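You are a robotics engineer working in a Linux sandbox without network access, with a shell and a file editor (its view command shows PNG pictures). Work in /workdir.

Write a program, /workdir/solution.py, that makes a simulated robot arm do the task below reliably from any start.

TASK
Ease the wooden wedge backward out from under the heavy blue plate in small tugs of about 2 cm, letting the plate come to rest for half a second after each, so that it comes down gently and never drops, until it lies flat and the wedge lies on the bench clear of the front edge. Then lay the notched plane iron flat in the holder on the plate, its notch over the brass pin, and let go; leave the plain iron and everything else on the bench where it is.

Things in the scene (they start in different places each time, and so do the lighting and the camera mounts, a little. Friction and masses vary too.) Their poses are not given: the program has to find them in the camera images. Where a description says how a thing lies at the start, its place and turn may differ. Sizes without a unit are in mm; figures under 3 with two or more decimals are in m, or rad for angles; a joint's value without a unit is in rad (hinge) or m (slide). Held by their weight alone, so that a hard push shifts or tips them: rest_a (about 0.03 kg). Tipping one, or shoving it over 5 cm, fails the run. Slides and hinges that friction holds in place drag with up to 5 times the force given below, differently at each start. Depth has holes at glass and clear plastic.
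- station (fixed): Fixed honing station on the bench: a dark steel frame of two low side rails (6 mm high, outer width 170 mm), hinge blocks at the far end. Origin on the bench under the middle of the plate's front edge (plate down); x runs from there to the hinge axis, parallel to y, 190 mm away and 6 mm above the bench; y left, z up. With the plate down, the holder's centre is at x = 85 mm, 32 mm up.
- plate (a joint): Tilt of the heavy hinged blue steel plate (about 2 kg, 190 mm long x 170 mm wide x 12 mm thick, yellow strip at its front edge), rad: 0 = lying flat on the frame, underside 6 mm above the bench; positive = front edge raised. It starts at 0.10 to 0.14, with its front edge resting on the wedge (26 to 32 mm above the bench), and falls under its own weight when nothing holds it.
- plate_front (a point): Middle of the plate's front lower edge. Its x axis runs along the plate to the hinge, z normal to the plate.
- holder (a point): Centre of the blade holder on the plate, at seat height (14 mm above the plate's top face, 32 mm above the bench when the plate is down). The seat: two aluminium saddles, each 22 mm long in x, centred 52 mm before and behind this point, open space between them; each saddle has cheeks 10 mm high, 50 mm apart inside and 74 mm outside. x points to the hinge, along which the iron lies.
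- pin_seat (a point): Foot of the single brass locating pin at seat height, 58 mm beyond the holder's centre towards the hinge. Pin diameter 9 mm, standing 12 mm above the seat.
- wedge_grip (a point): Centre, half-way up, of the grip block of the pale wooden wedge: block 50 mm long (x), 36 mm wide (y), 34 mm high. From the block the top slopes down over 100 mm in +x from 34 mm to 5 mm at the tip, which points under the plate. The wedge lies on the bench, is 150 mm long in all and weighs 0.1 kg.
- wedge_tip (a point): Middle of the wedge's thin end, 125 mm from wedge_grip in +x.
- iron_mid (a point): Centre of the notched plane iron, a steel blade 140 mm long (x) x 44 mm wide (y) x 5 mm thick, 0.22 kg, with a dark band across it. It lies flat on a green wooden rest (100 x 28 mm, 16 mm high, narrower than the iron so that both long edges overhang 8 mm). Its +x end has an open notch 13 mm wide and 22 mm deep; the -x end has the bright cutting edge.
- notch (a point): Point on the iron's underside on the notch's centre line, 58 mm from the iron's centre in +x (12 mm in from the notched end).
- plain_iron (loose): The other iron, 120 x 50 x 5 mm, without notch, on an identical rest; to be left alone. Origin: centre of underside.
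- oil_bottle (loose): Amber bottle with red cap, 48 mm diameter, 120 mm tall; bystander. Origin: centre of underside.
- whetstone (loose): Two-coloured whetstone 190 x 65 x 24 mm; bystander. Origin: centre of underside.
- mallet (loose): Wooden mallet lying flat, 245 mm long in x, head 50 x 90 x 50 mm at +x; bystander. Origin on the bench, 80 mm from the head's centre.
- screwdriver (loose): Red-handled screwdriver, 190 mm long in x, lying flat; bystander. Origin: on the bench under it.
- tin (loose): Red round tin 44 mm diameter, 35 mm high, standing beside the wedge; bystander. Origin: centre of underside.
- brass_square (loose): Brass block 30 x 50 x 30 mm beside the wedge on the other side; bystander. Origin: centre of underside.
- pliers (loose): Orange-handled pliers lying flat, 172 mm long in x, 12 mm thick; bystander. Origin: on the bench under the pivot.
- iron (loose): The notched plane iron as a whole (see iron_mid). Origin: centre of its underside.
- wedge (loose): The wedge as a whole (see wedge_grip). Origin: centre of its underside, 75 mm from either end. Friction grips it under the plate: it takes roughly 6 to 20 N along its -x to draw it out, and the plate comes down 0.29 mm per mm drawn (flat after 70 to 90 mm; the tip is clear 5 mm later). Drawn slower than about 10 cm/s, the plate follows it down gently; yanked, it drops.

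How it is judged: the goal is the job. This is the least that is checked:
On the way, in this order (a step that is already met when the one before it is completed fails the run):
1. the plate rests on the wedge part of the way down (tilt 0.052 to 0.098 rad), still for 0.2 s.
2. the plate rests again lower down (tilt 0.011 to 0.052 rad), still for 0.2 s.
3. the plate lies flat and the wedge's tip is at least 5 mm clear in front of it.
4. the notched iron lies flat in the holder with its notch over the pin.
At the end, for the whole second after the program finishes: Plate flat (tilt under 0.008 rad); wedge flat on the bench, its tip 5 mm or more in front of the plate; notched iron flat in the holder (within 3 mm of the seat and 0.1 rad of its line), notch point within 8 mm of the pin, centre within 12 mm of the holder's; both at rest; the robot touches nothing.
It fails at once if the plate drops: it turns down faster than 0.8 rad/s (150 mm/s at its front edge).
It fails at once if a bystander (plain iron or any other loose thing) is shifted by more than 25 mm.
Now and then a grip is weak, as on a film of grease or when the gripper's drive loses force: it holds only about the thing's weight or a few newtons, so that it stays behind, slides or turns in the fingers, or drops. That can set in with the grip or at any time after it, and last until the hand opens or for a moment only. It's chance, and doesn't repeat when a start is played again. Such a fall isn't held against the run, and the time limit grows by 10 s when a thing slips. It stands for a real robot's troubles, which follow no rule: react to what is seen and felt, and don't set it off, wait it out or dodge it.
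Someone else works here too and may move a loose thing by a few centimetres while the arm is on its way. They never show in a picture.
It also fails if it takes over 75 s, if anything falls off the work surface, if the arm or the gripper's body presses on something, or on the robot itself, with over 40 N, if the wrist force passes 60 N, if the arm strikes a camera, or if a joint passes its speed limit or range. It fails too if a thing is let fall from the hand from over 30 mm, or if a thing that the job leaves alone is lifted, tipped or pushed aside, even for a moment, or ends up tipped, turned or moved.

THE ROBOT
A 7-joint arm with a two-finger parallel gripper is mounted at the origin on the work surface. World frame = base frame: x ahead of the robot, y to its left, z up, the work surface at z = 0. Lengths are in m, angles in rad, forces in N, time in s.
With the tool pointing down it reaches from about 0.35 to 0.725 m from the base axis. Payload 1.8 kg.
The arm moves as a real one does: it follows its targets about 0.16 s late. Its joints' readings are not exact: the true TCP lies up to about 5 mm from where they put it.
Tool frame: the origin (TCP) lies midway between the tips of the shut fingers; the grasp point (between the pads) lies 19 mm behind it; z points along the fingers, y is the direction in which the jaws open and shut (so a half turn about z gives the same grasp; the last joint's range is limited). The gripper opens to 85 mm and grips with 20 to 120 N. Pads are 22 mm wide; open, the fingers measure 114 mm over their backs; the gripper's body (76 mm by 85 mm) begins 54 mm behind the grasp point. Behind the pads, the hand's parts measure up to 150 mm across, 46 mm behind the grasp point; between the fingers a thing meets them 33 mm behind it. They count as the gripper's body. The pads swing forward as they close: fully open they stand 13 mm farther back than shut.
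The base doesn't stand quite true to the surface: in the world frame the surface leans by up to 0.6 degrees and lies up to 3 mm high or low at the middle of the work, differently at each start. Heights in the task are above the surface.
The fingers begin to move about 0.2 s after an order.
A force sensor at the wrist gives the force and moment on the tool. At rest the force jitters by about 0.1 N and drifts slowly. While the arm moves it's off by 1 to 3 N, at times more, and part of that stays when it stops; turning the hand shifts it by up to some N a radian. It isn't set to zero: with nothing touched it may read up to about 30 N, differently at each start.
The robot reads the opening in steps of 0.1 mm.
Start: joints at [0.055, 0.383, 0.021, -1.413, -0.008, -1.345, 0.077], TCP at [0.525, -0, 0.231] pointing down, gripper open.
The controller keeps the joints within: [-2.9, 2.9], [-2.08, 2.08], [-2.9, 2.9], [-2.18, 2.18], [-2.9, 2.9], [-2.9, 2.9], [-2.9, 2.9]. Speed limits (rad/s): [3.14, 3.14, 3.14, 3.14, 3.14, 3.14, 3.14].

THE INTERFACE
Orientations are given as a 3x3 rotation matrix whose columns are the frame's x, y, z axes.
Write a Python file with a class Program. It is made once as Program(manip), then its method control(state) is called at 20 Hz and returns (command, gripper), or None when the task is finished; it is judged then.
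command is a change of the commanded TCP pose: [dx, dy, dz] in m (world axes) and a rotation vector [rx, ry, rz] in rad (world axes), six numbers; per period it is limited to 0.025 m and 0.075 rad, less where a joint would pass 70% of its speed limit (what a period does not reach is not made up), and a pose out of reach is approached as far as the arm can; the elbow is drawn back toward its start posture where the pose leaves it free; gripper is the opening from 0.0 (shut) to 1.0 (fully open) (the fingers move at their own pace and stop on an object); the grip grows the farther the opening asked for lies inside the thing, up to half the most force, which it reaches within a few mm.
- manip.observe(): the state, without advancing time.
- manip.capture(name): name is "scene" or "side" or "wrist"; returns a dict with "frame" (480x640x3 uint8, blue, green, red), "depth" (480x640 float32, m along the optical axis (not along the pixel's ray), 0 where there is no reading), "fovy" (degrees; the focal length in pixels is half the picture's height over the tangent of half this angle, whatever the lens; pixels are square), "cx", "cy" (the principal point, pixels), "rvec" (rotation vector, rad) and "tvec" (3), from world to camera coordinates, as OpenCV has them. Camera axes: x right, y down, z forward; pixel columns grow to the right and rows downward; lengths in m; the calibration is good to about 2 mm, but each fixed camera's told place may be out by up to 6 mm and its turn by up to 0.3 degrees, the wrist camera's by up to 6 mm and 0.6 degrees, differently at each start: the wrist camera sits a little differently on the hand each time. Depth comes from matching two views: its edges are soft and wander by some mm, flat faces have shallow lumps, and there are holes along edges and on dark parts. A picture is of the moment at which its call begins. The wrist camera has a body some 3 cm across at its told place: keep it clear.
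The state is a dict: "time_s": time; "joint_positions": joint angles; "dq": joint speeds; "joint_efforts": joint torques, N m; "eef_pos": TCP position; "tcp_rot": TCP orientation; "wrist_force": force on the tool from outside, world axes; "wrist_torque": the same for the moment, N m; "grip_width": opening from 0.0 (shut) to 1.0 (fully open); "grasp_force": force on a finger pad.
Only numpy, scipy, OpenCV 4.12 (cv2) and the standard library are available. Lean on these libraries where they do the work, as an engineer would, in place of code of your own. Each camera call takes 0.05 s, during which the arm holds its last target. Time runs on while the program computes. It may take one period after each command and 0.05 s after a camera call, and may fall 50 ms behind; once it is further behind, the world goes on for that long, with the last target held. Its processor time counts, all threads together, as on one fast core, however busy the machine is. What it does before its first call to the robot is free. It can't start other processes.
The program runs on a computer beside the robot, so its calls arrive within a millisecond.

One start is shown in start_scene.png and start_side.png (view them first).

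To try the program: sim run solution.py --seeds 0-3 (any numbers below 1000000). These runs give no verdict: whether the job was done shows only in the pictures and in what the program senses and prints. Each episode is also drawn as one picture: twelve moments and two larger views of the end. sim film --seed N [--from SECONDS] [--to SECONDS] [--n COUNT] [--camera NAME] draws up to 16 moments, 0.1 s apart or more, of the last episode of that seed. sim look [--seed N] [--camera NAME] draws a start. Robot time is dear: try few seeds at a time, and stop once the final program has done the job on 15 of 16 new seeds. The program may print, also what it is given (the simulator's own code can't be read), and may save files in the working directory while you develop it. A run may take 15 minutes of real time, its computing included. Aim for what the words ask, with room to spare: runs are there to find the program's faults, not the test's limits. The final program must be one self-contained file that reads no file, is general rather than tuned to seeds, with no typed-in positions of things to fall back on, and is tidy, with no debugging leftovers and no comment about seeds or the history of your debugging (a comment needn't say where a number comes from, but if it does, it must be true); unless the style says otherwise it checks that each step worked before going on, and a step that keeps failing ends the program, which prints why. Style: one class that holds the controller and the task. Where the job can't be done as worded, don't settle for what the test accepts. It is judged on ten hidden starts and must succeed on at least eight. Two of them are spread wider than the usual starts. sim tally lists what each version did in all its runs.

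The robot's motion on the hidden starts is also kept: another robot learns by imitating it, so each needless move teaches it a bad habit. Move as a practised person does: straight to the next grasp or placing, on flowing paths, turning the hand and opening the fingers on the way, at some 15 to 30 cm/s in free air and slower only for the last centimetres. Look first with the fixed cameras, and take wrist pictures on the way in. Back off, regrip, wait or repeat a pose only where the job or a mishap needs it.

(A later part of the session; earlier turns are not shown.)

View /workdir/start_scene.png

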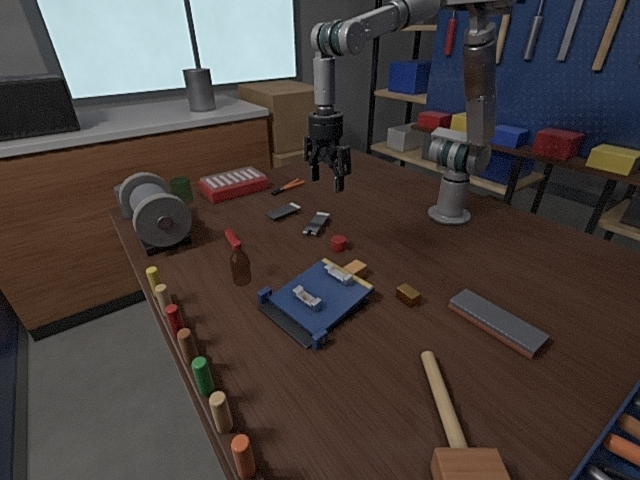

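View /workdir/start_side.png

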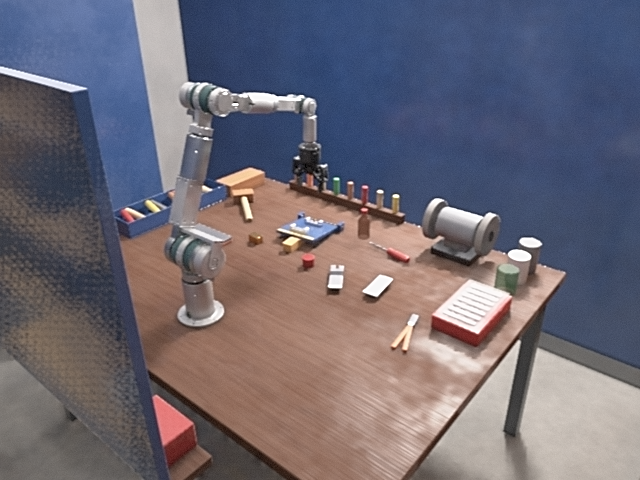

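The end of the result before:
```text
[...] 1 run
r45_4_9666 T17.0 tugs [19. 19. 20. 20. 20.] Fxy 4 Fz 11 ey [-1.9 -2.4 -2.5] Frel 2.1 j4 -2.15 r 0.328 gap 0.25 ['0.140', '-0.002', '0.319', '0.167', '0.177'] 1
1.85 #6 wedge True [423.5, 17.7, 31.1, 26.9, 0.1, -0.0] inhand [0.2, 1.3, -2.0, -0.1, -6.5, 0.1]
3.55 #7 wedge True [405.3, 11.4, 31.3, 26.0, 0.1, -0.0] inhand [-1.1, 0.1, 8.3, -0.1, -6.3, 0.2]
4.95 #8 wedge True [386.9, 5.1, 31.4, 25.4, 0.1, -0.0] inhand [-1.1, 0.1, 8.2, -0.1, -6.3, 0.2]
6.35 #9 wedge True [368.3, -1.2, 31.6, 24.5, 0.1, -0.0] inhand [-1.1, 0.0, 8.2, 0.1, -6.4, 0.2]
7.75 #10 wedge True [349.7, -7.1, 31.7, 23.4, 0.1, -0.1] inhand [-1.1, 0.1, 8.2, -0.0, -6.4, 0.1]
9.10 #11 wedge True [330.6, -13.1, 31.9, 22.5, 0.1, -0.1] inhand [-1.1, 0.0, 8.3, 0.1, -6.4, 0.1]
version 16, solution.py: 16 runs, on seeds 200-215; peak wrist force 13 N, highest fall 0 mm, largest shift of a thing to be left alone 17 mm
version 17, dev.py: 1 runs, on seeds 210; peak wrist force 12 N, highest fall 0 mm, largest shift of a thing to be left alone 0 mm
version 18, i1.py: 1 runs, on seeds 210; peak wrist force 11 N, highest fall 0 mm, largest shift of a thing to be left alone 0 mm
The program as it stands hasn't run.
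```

```bash
cd /workdir; sim run solution.py --seeds 300-307 | grep -v -e drawn -e printed; sim tally | tail -1; sim run solution.py --seeds 308-315 | grep -v -e drawn -e printed; sim tally | tail -1
python3 - <<'E'
import cv2,glob,numpy as np
F=[cv2.imread(glob.glob(f'pics/film_*_{s}.png')[0]) for s in range(300,316)]
g=lambda L:np.vstack([np.hstack(L[i:i+4]) for i in range(0,16,4)])
cv2.imwrite('a.png',g([np.hstack([cv2.resize(f[675:1125,130:470],None,fx=.6,fy=.6),cv2.resize(f[835:1015,790:1000],None,fx=1.5,fy=1.5,interpolation=cv2.INTER_CUBIC)]) for f in F]))
E
```

View /workdir/a.png

```text
seed 300: ran (19.0 s)
  peaks (forces smoothed over 0.04 s; joint_speed as a share of its limit): {'wrist_N': 11.11, 'joint_speed': 0.25}
    Done: the wedge lies 9 mm clear of the plate and the iron is seated, its notch 0.5 mm from the pin.
seed 301: ran (20.16 s, 0.06 s of it while the program computed)
  peaks (forces smoothed over 0.04 s; joint_speed as a share of its limit): {'wrist_N': 9.14, 'joint_speed': 0.23}
    Done: the wedge lies 11 mm clear of the plate and the iron is seated, its notch 0.7 mm from the pin.
seed 302: ran (17.9 s)
  peaks (forces smoothed over 0.04 s; joint_speed as a share of its limit): {'wrist_N': 10.64, 'joint_speed': 0.27}
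    Done: the wedge lies 21 mm clear of the plate and the iron is seated, its notch 0.6 mm from the pin.
seed 303: ran (20.0 s)
  peaks (forces smoothed over 0.04 s; joint_speed as a share of its limit): {'wrist_N': 9.63, 'joint_speed': 0.23}
    Done: the wedge lies 18 mm clear of the plate and the iron is seated, its notch 1.5 mm from the pin.
seed 304: ran (17.51 s, 0.06 s of it while the program computed)
  peaks (forces smoothed over 0.04 s; joint_speed as a share of its limit): {'wrist_N': 11.14, 'joint_speed': 0.24}
    Done: the wedge lies 10 mm clear of the plate and the iron is seated, its notch 0.2 mm from the pin.
seed 305: ran (18.2 s)
  peaks (forces smoothed over 0.04 s; joint_speed as a share of its limit): {'wrist_N': 9.44, 'joint_speed': 0.22}
    Done: the wedge lies 13 mm clear of the plate and the iron is seated, its notch 0.5 mm from the pin.
seed 306: ran (20.1 s)
  peaks (forces smoothed over 0.04 s; joint_speed as a share of its limit): {'wrist_N': 10.82, 'joint_speed': 0.2}
    Done: the wedge lies 26 mm clear of the plate and the iron is seated, its notch 0.8 mm from the pin.
seed 307: ran (20.4 s)
  peaks (forces smoothed over 0.04 s; joint_speed as a share of its limit): {'wrist_N': 8.81, 'joint_speed': 0.23}
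    Done: the wedge lies 21 mm clear of the plate and the iron is seated, its notch 0.2 mm from the pin.
8 run
version 19, solution.py as it stands: 8 runs, on seeds 300-307; peak wrist force 11 N, highest fall 0 mm, largest shift of a thing to be left alone 0 mm
seed 308: ran (18.9 s)
  peaks (forces smoothed over 0.04 s; joint_speed as a share of its limit): {'wrist_N': 10.63, 'joint_speed': 0.25}
    The iron met something above the seat; lining it up again.
    Done: the wedge lies 15 mm clear of the plate and the iron is seated, its notch 0.9 mm from the pin.
seed 309: ran (18.1 s)
  peaks (forces smoothed over 0.04 s; joint_speed as a share of its limit): {'wrist_N': 9.64, 'joint_speed': 0.26}
    Done: the wedge lies 13 mm clear of the plate and the iron is seated, its notch 0.9 mm from the pin.
seed 310: ran (19.4 s)
  peaks (forces smoothed over 0.04 s; joint_speed as a share of its limit): {'wrist_N': 9.43, 'joint_speed': 0.26}
    Done: the wedge lies 19 mm clear of the plate and the iron is seated, its notch 0.9 mm from the pin.
seed 311: ran (20.57 s, 0.07 s of it while the program computed)
  peaks (forces smoothed over 0.04 s; joint_speed as a share of its limit): {'wrist_N': 10.19, 'joint_speed': 0.27}
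    Done: the wedge lies 26 mm clear of the plate and the iron is seated, its notch 0.2 mm from the pin.
seed 312: ran (18.8 s, 0.05 s of it while the program computed)
  peaks (forces smoothed over 0.04 s; joint_speed as a share of its limit): {'wrist_N': 8.03, 'joint_speed': 0.31}
    Done: the wedge lies 19 mm clear of the plate and the iron is seated, its notch 0.9 mm from the pin.
seed 313: ran (24.37 s, 0.07 s of it while the program computed)
  peaks (forces smoothed over 0.04 s; joint_speed as a share of its limit): {'wrist_N': 9.9, 'joint_speed': 0.23}
    The iron is not in the holder yet; going for it again.
    The iron met something above the seat; lining it up again.
    Done: the wedge lies 17 mm clear of the plate and the iron is seated, its notch 1.0 mm from the pin.
seed 314: ran (18.92 s, 0.07 s of it while the program computed)
  peaks (forces smoothed over 0.04 s; joint_speed as a share of its limit): {'wrist_N': 9.31, 'joint_speed': 0.23}
    Done: the wedge lies 18 mm clear of the plate and the iron is seated, its notch 0.4 mm from the pin.
seed 315: ran (18.65 s, 0.05 s of it while the program computed)
  peaks (forces smoothed over 0.04 s; joint_speed as a share of its limit): {'wrist_N': 9.45, 'joint_speed': 0.24}
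    Done: the wedge lies 11 mm clear of the plate and the iron is seated, its notch 0.9 mm from the pin.
8 run
version 19, solution.py as it stands: 16 runs, on seeds 300-315; peak wrist force 11 N, highest fall 0 mm, largest shift of a thing to be left alone 5 mm
```

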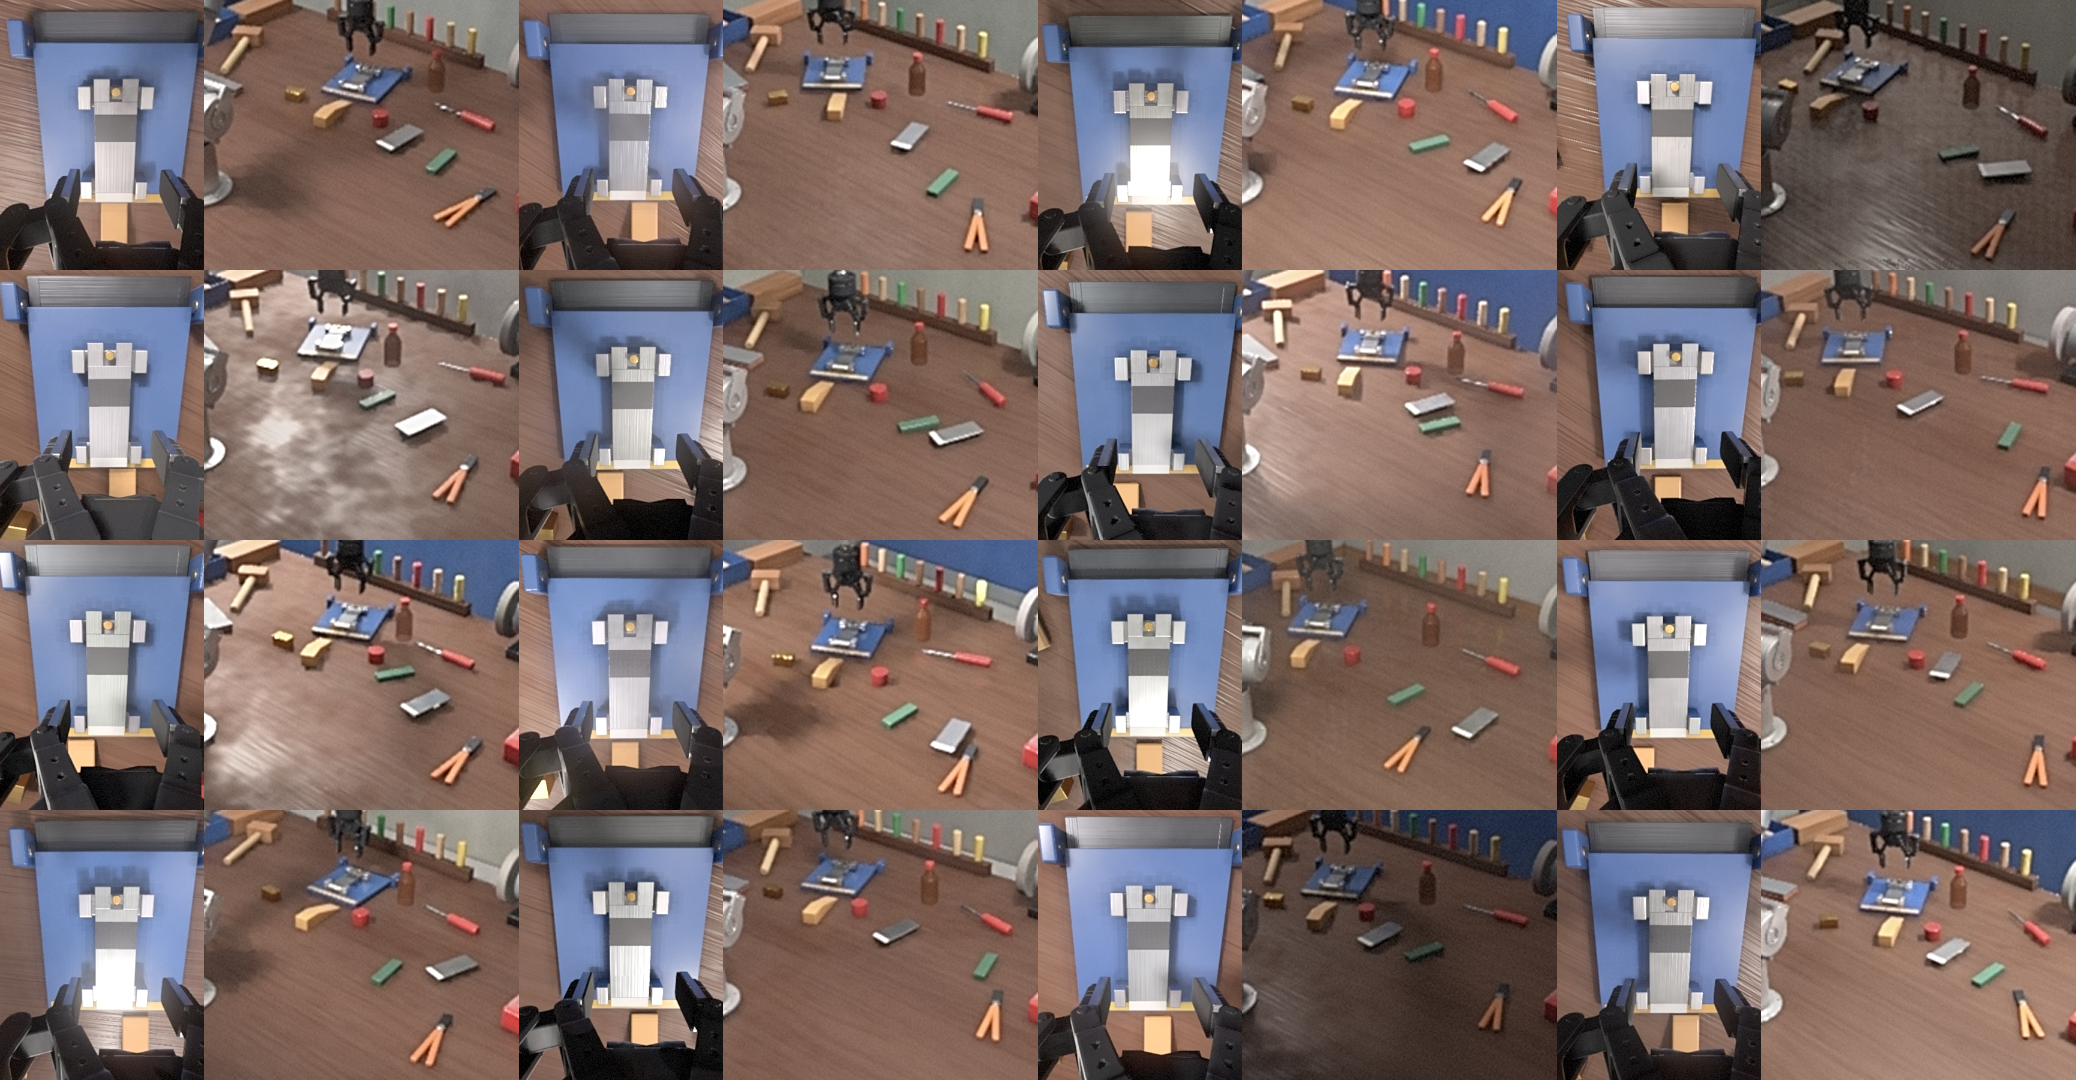

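```bash
cd /workdir; sim film --seed 313 --from 13 --to 20.5 --n 16 --camera wrist; cp $(ls -t pics/part* | head -1) a.png; sim film --seed 308 --from 9.5 --to 17 --n 16 --camera wrist; cp $(ls -t pics/part* | head -1) b.png
```

View /workdir/a.png

View /workdir/b.png

```text
picture: /workdir/pics/part_4_313.png
picture: /workdir/pics/part_5_308.png
```

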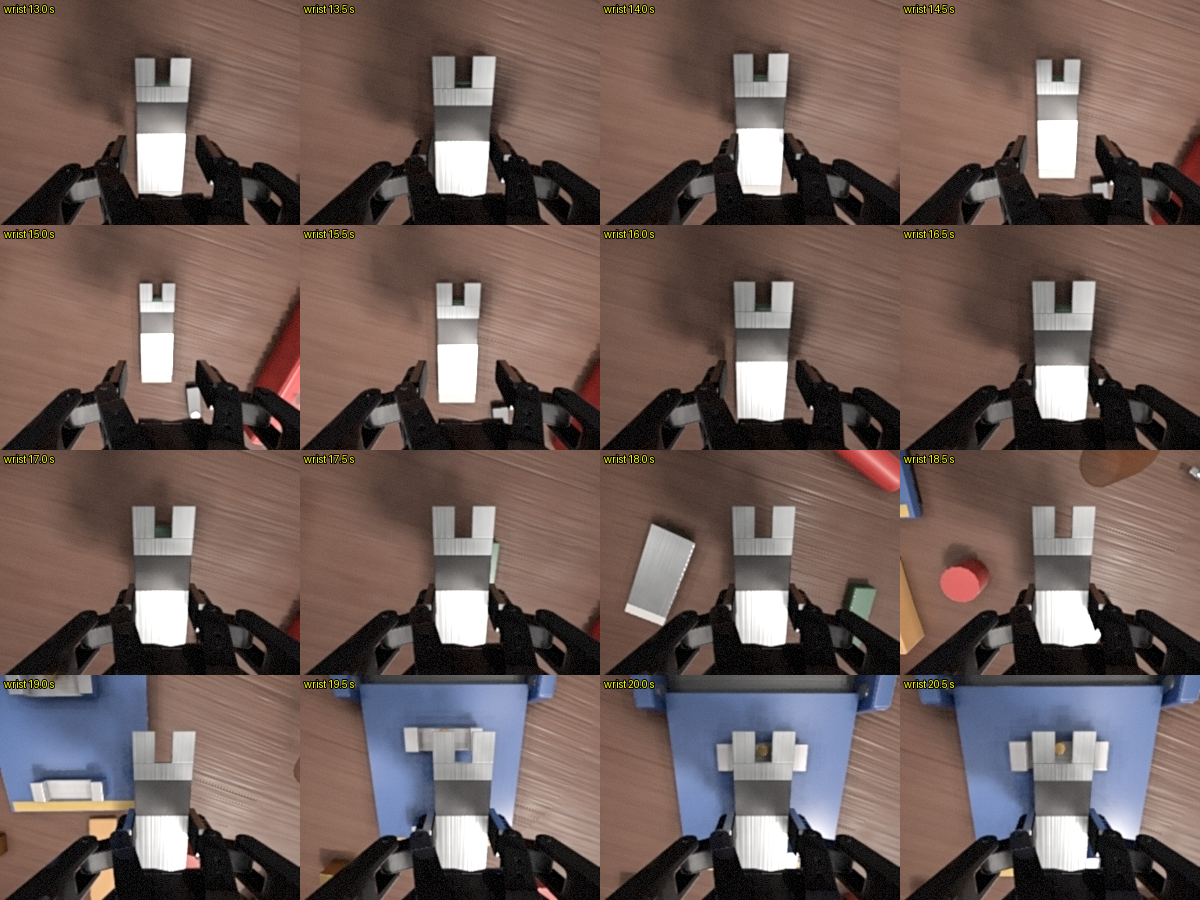

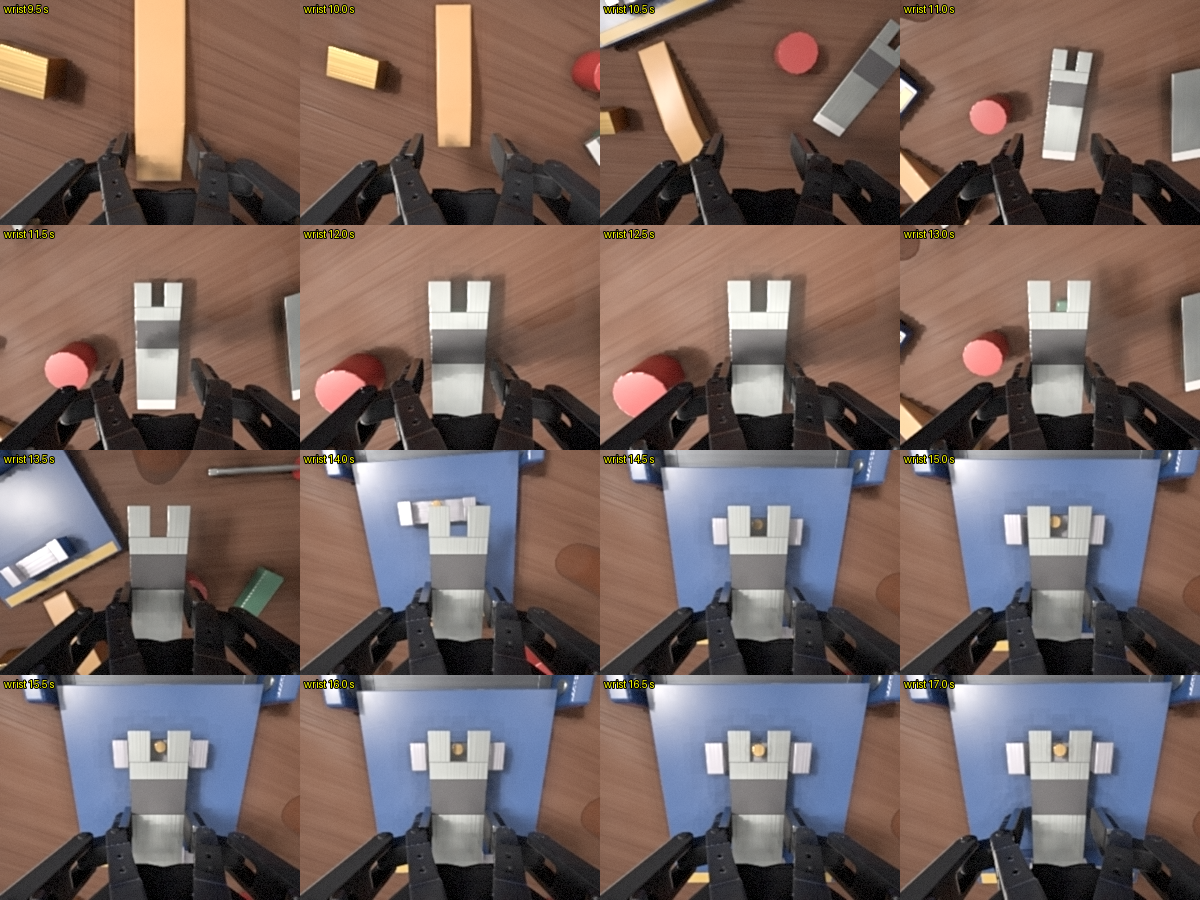

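```bash
cd /workdir; for s in 308 309 310 311 312 313 314 315; do p=$(sim film --seed $s --from 0 --to 30 --n 2 --camera scene | awk '{print $2}'); cp $p data/d$s.png; done; python3 - <<'E'
import cv2,numpy as np
L=[]
for s in range(308,316):
    im=cv2.imread(f'data/d{s}.png');print(im.shape);h,w=im.shape[:2];W=h*4//3
    a,b=[cv2.GaussianBlur(im[:,i*W:(i+1)*W].astype('f4'),(0,0),.7) for i in(0,1)]
    d=np.clip(np.abs(a-b).max(2)*5,0,255);o=np.clip(a*.6+d[...,None]*[0,1,0],0,255).astype('u1')
    L.append(cv2.resize(o[int(h*.3):,int(W*.25):],(640,448),interpolation=cv2.INTER_CUBIC))
L.append(L[0]*0);cv2.imwrite('a.png',np.vstack([np.hstack(L[i:i+3]) for i in(0,3,6)]))
E
```

View /workdir/a.png

```text
(450, 1200, 3)
(450, 1200, 3)
(450, 1200, 3)
(450, 1200, 3)
(450, 1200, 3)
(450, 1200, 3)
(450, 1200, 3)
(450, 1200, 3)
```

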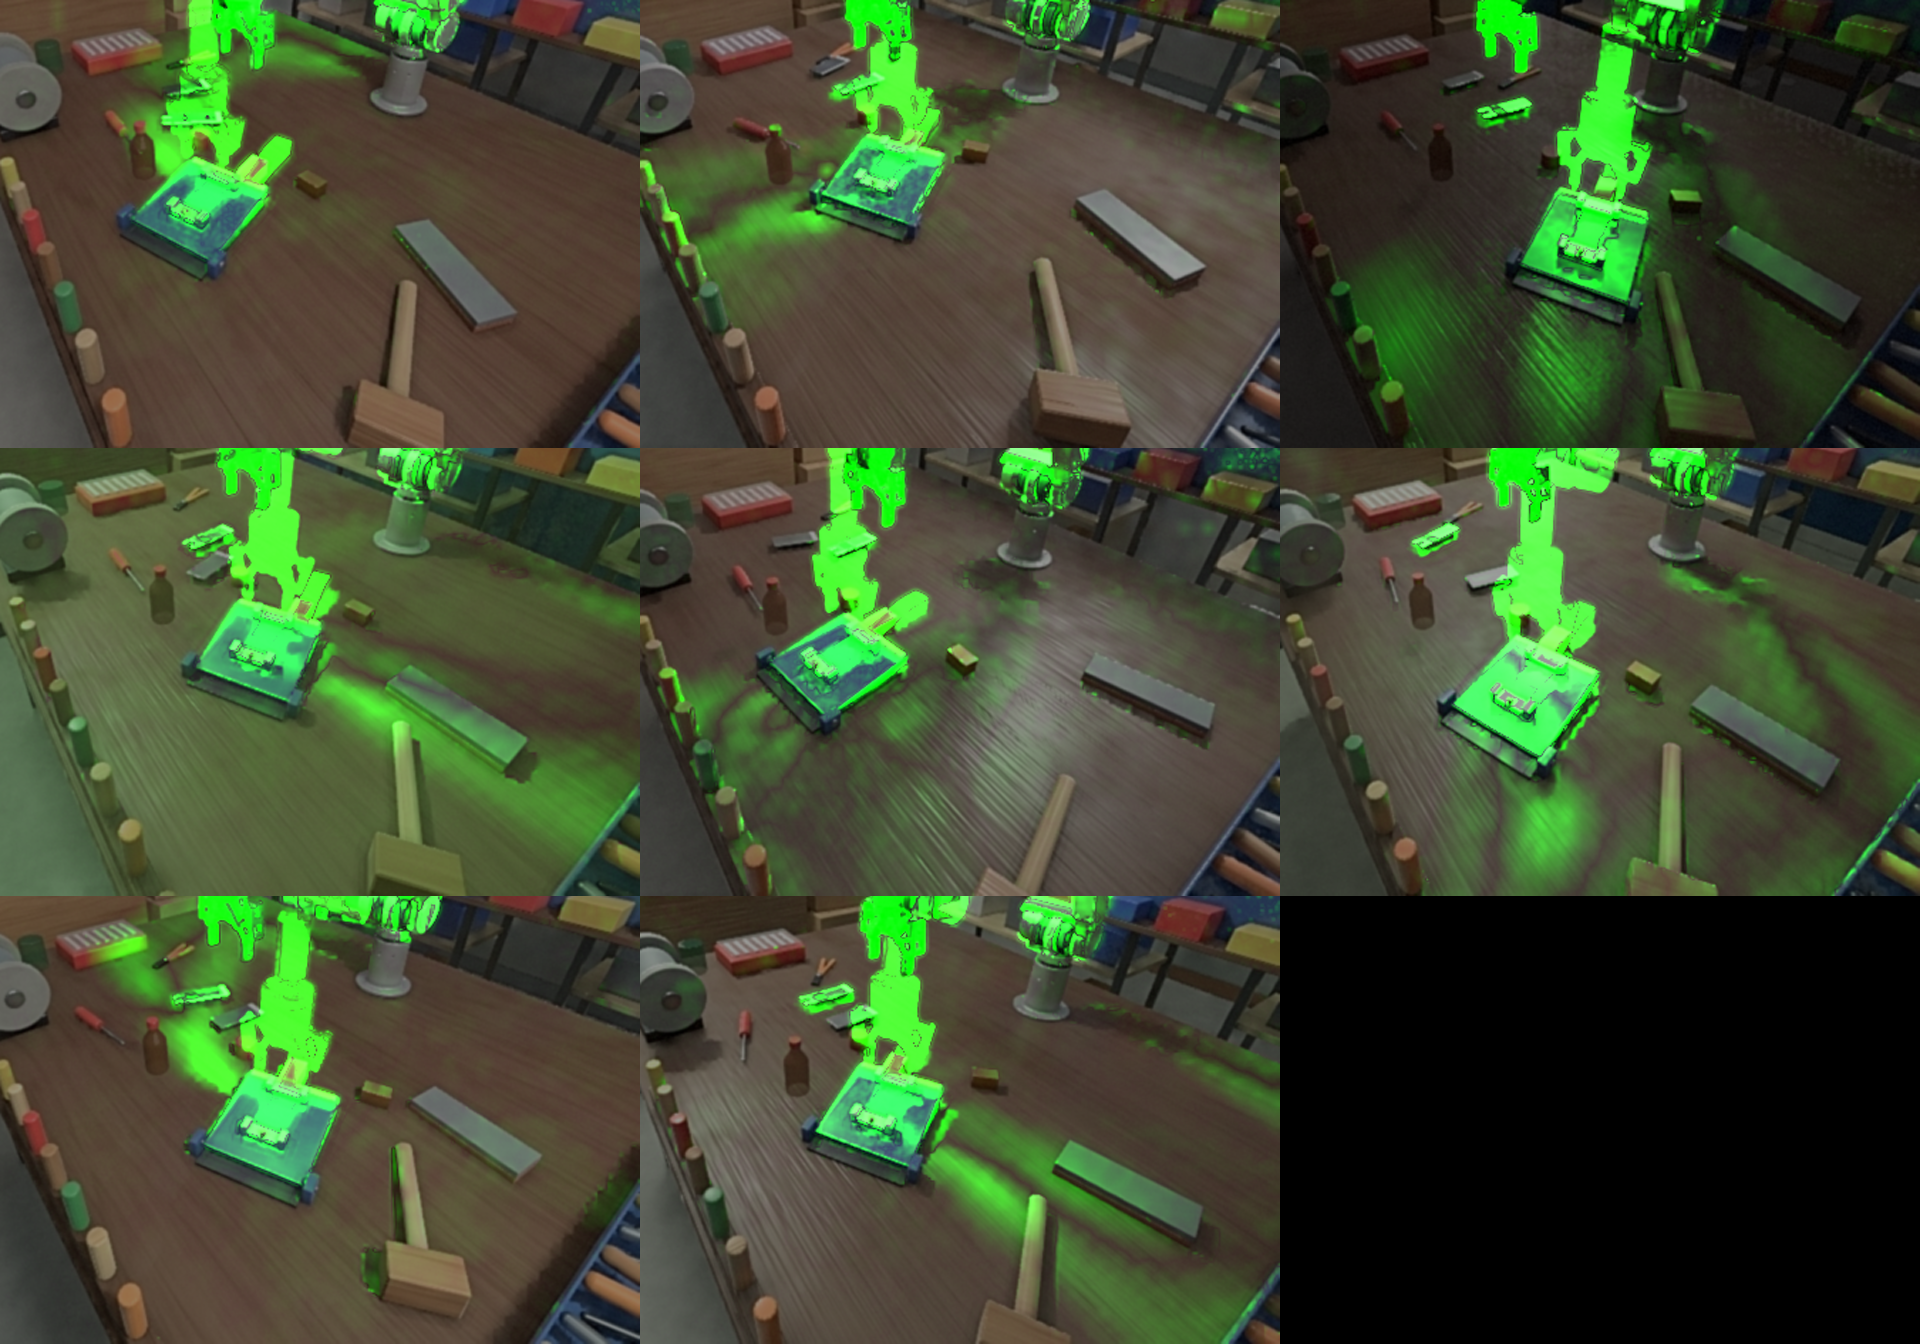

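```bash
cd /workdir; for s in 308 309 310 311 312 313 314 315; do p=$(sim film --seed $s --from 0 --to 30 --n 2 --camera side | awk '{print $2}'); cp $p data/d$s.png; done; python3 - <<'E'
import cv2,numpy as np
L=[]
for s in range(308,316):
    im=cv2.imread(f'data/d{s}.png');h,w=im.shape[:2];W=600
    a,b=[cv2.GaussianBlur(im[:,i*W:(i+1)*W].astype('f4'),(0,0),.7) for i in(0,1)]
    d=np.clip(np.abs(a-b).max(2)*5,0,255);o=np.clip(a*.7+d[...,None]*[0,1,0],0,255).astype('u1')
    L.append(cv2.resize(o[180:340,210:440],(640,448),interpolation=cv2.INTER_CUBIC))
L.append(L[0]*0);cv2.imwrite('a.png',np.vstack([np.hstack(L[i:i+3]) for i in(0,3,6)]))
E
```

View /workdir/a.png

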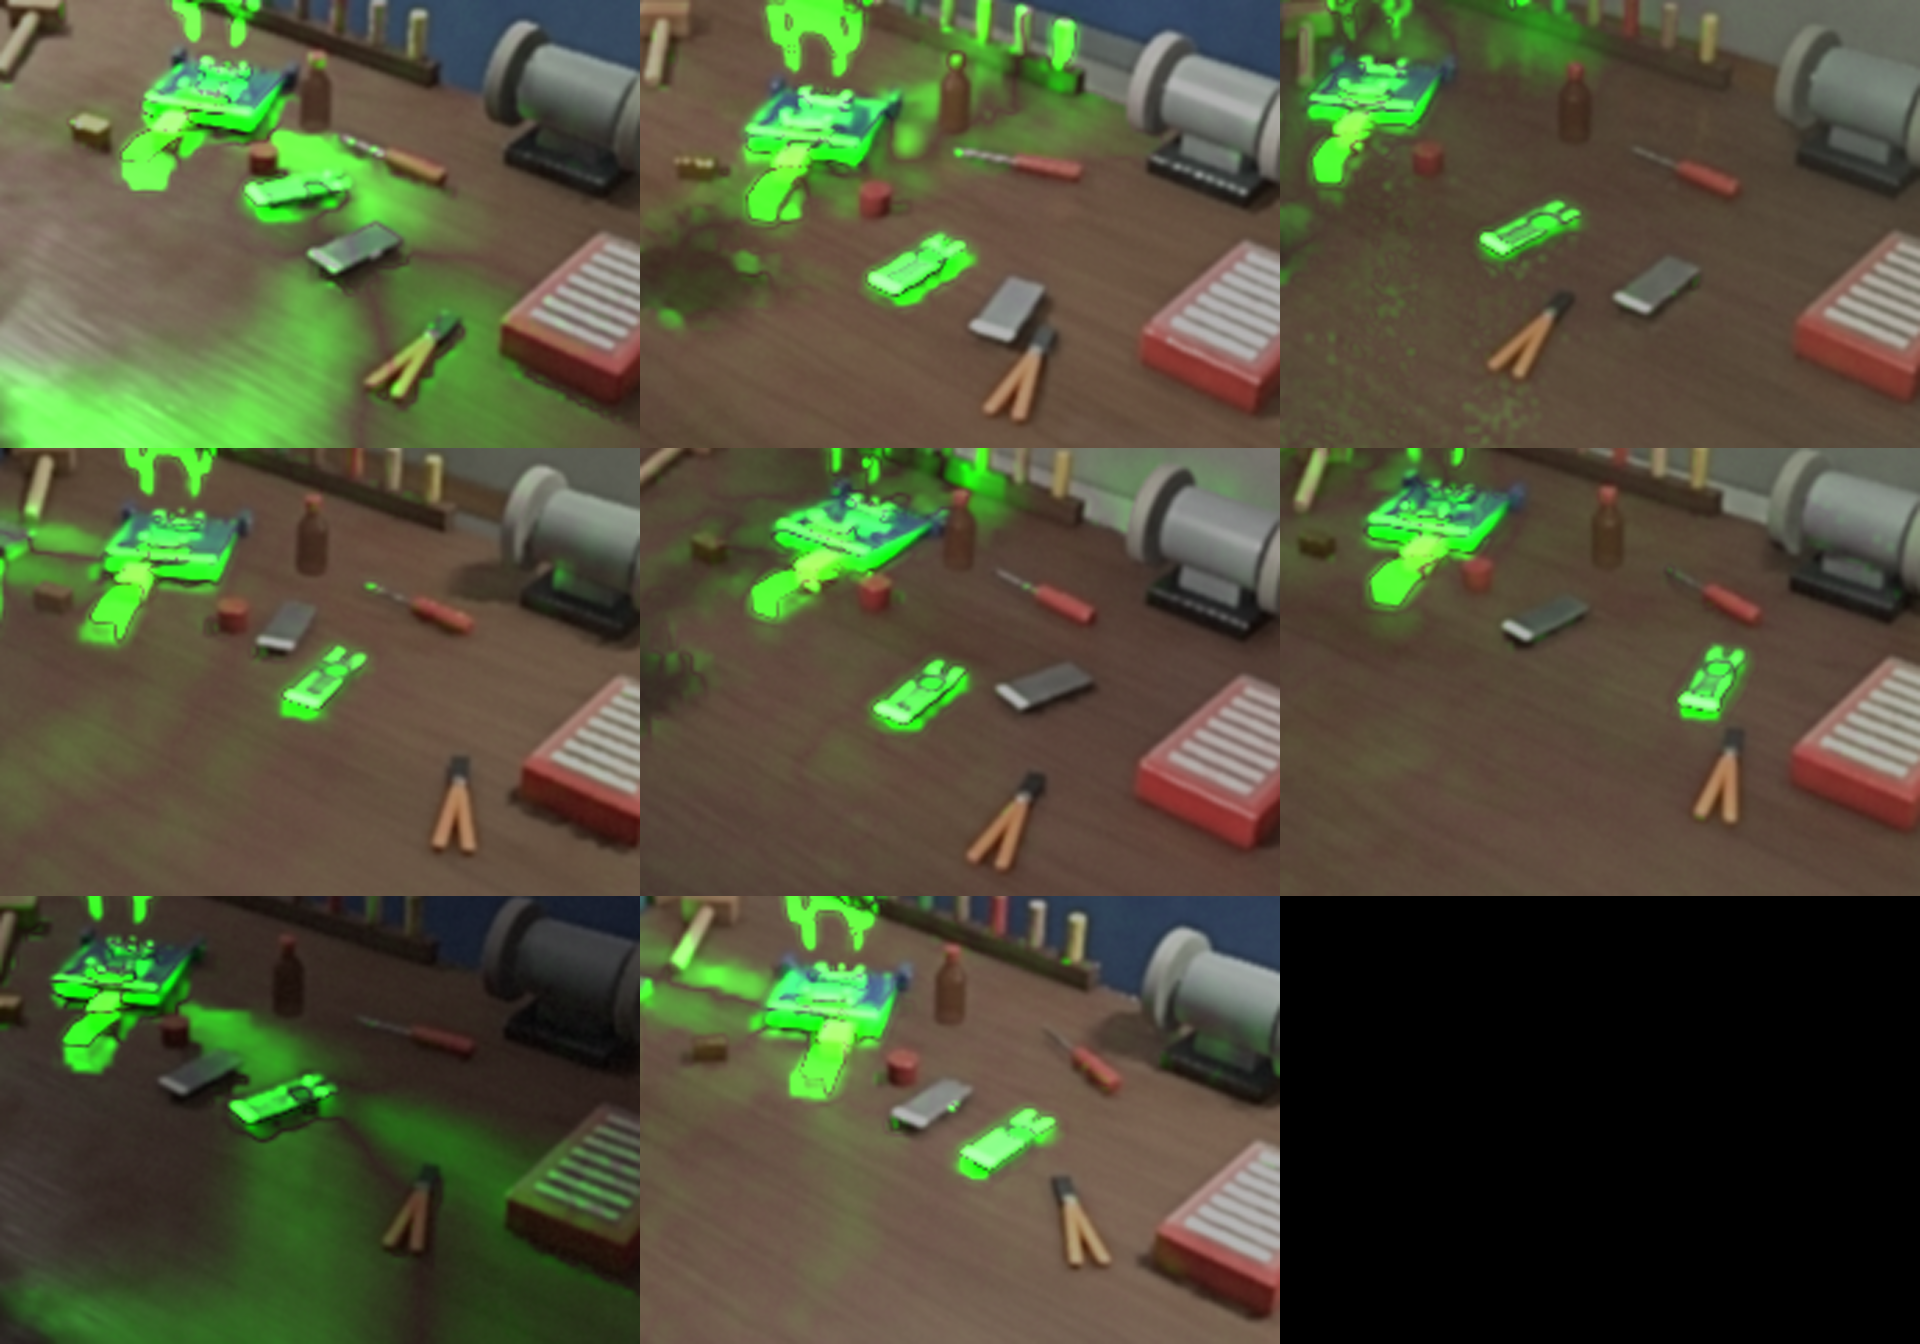

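```bash
cd /workdir; find . -maxdepth 1 -name '*.py' ! -name solution.py -delete; rm -rf data __pycache__ a.png b.png c.png d.png; ls; grep -n -i -E 'seed|open\(|pickle|debug' solution.py; sim tally | tail -1
```

```text
pics
solution.py
start_scene.png
start_side.png
version 19, solution.py as it stands: 16 runs, on seeds 300-315; peak wrist force 11 N, highest fall 0 mm, largest shift of a thing to be left alone 5 mm
```

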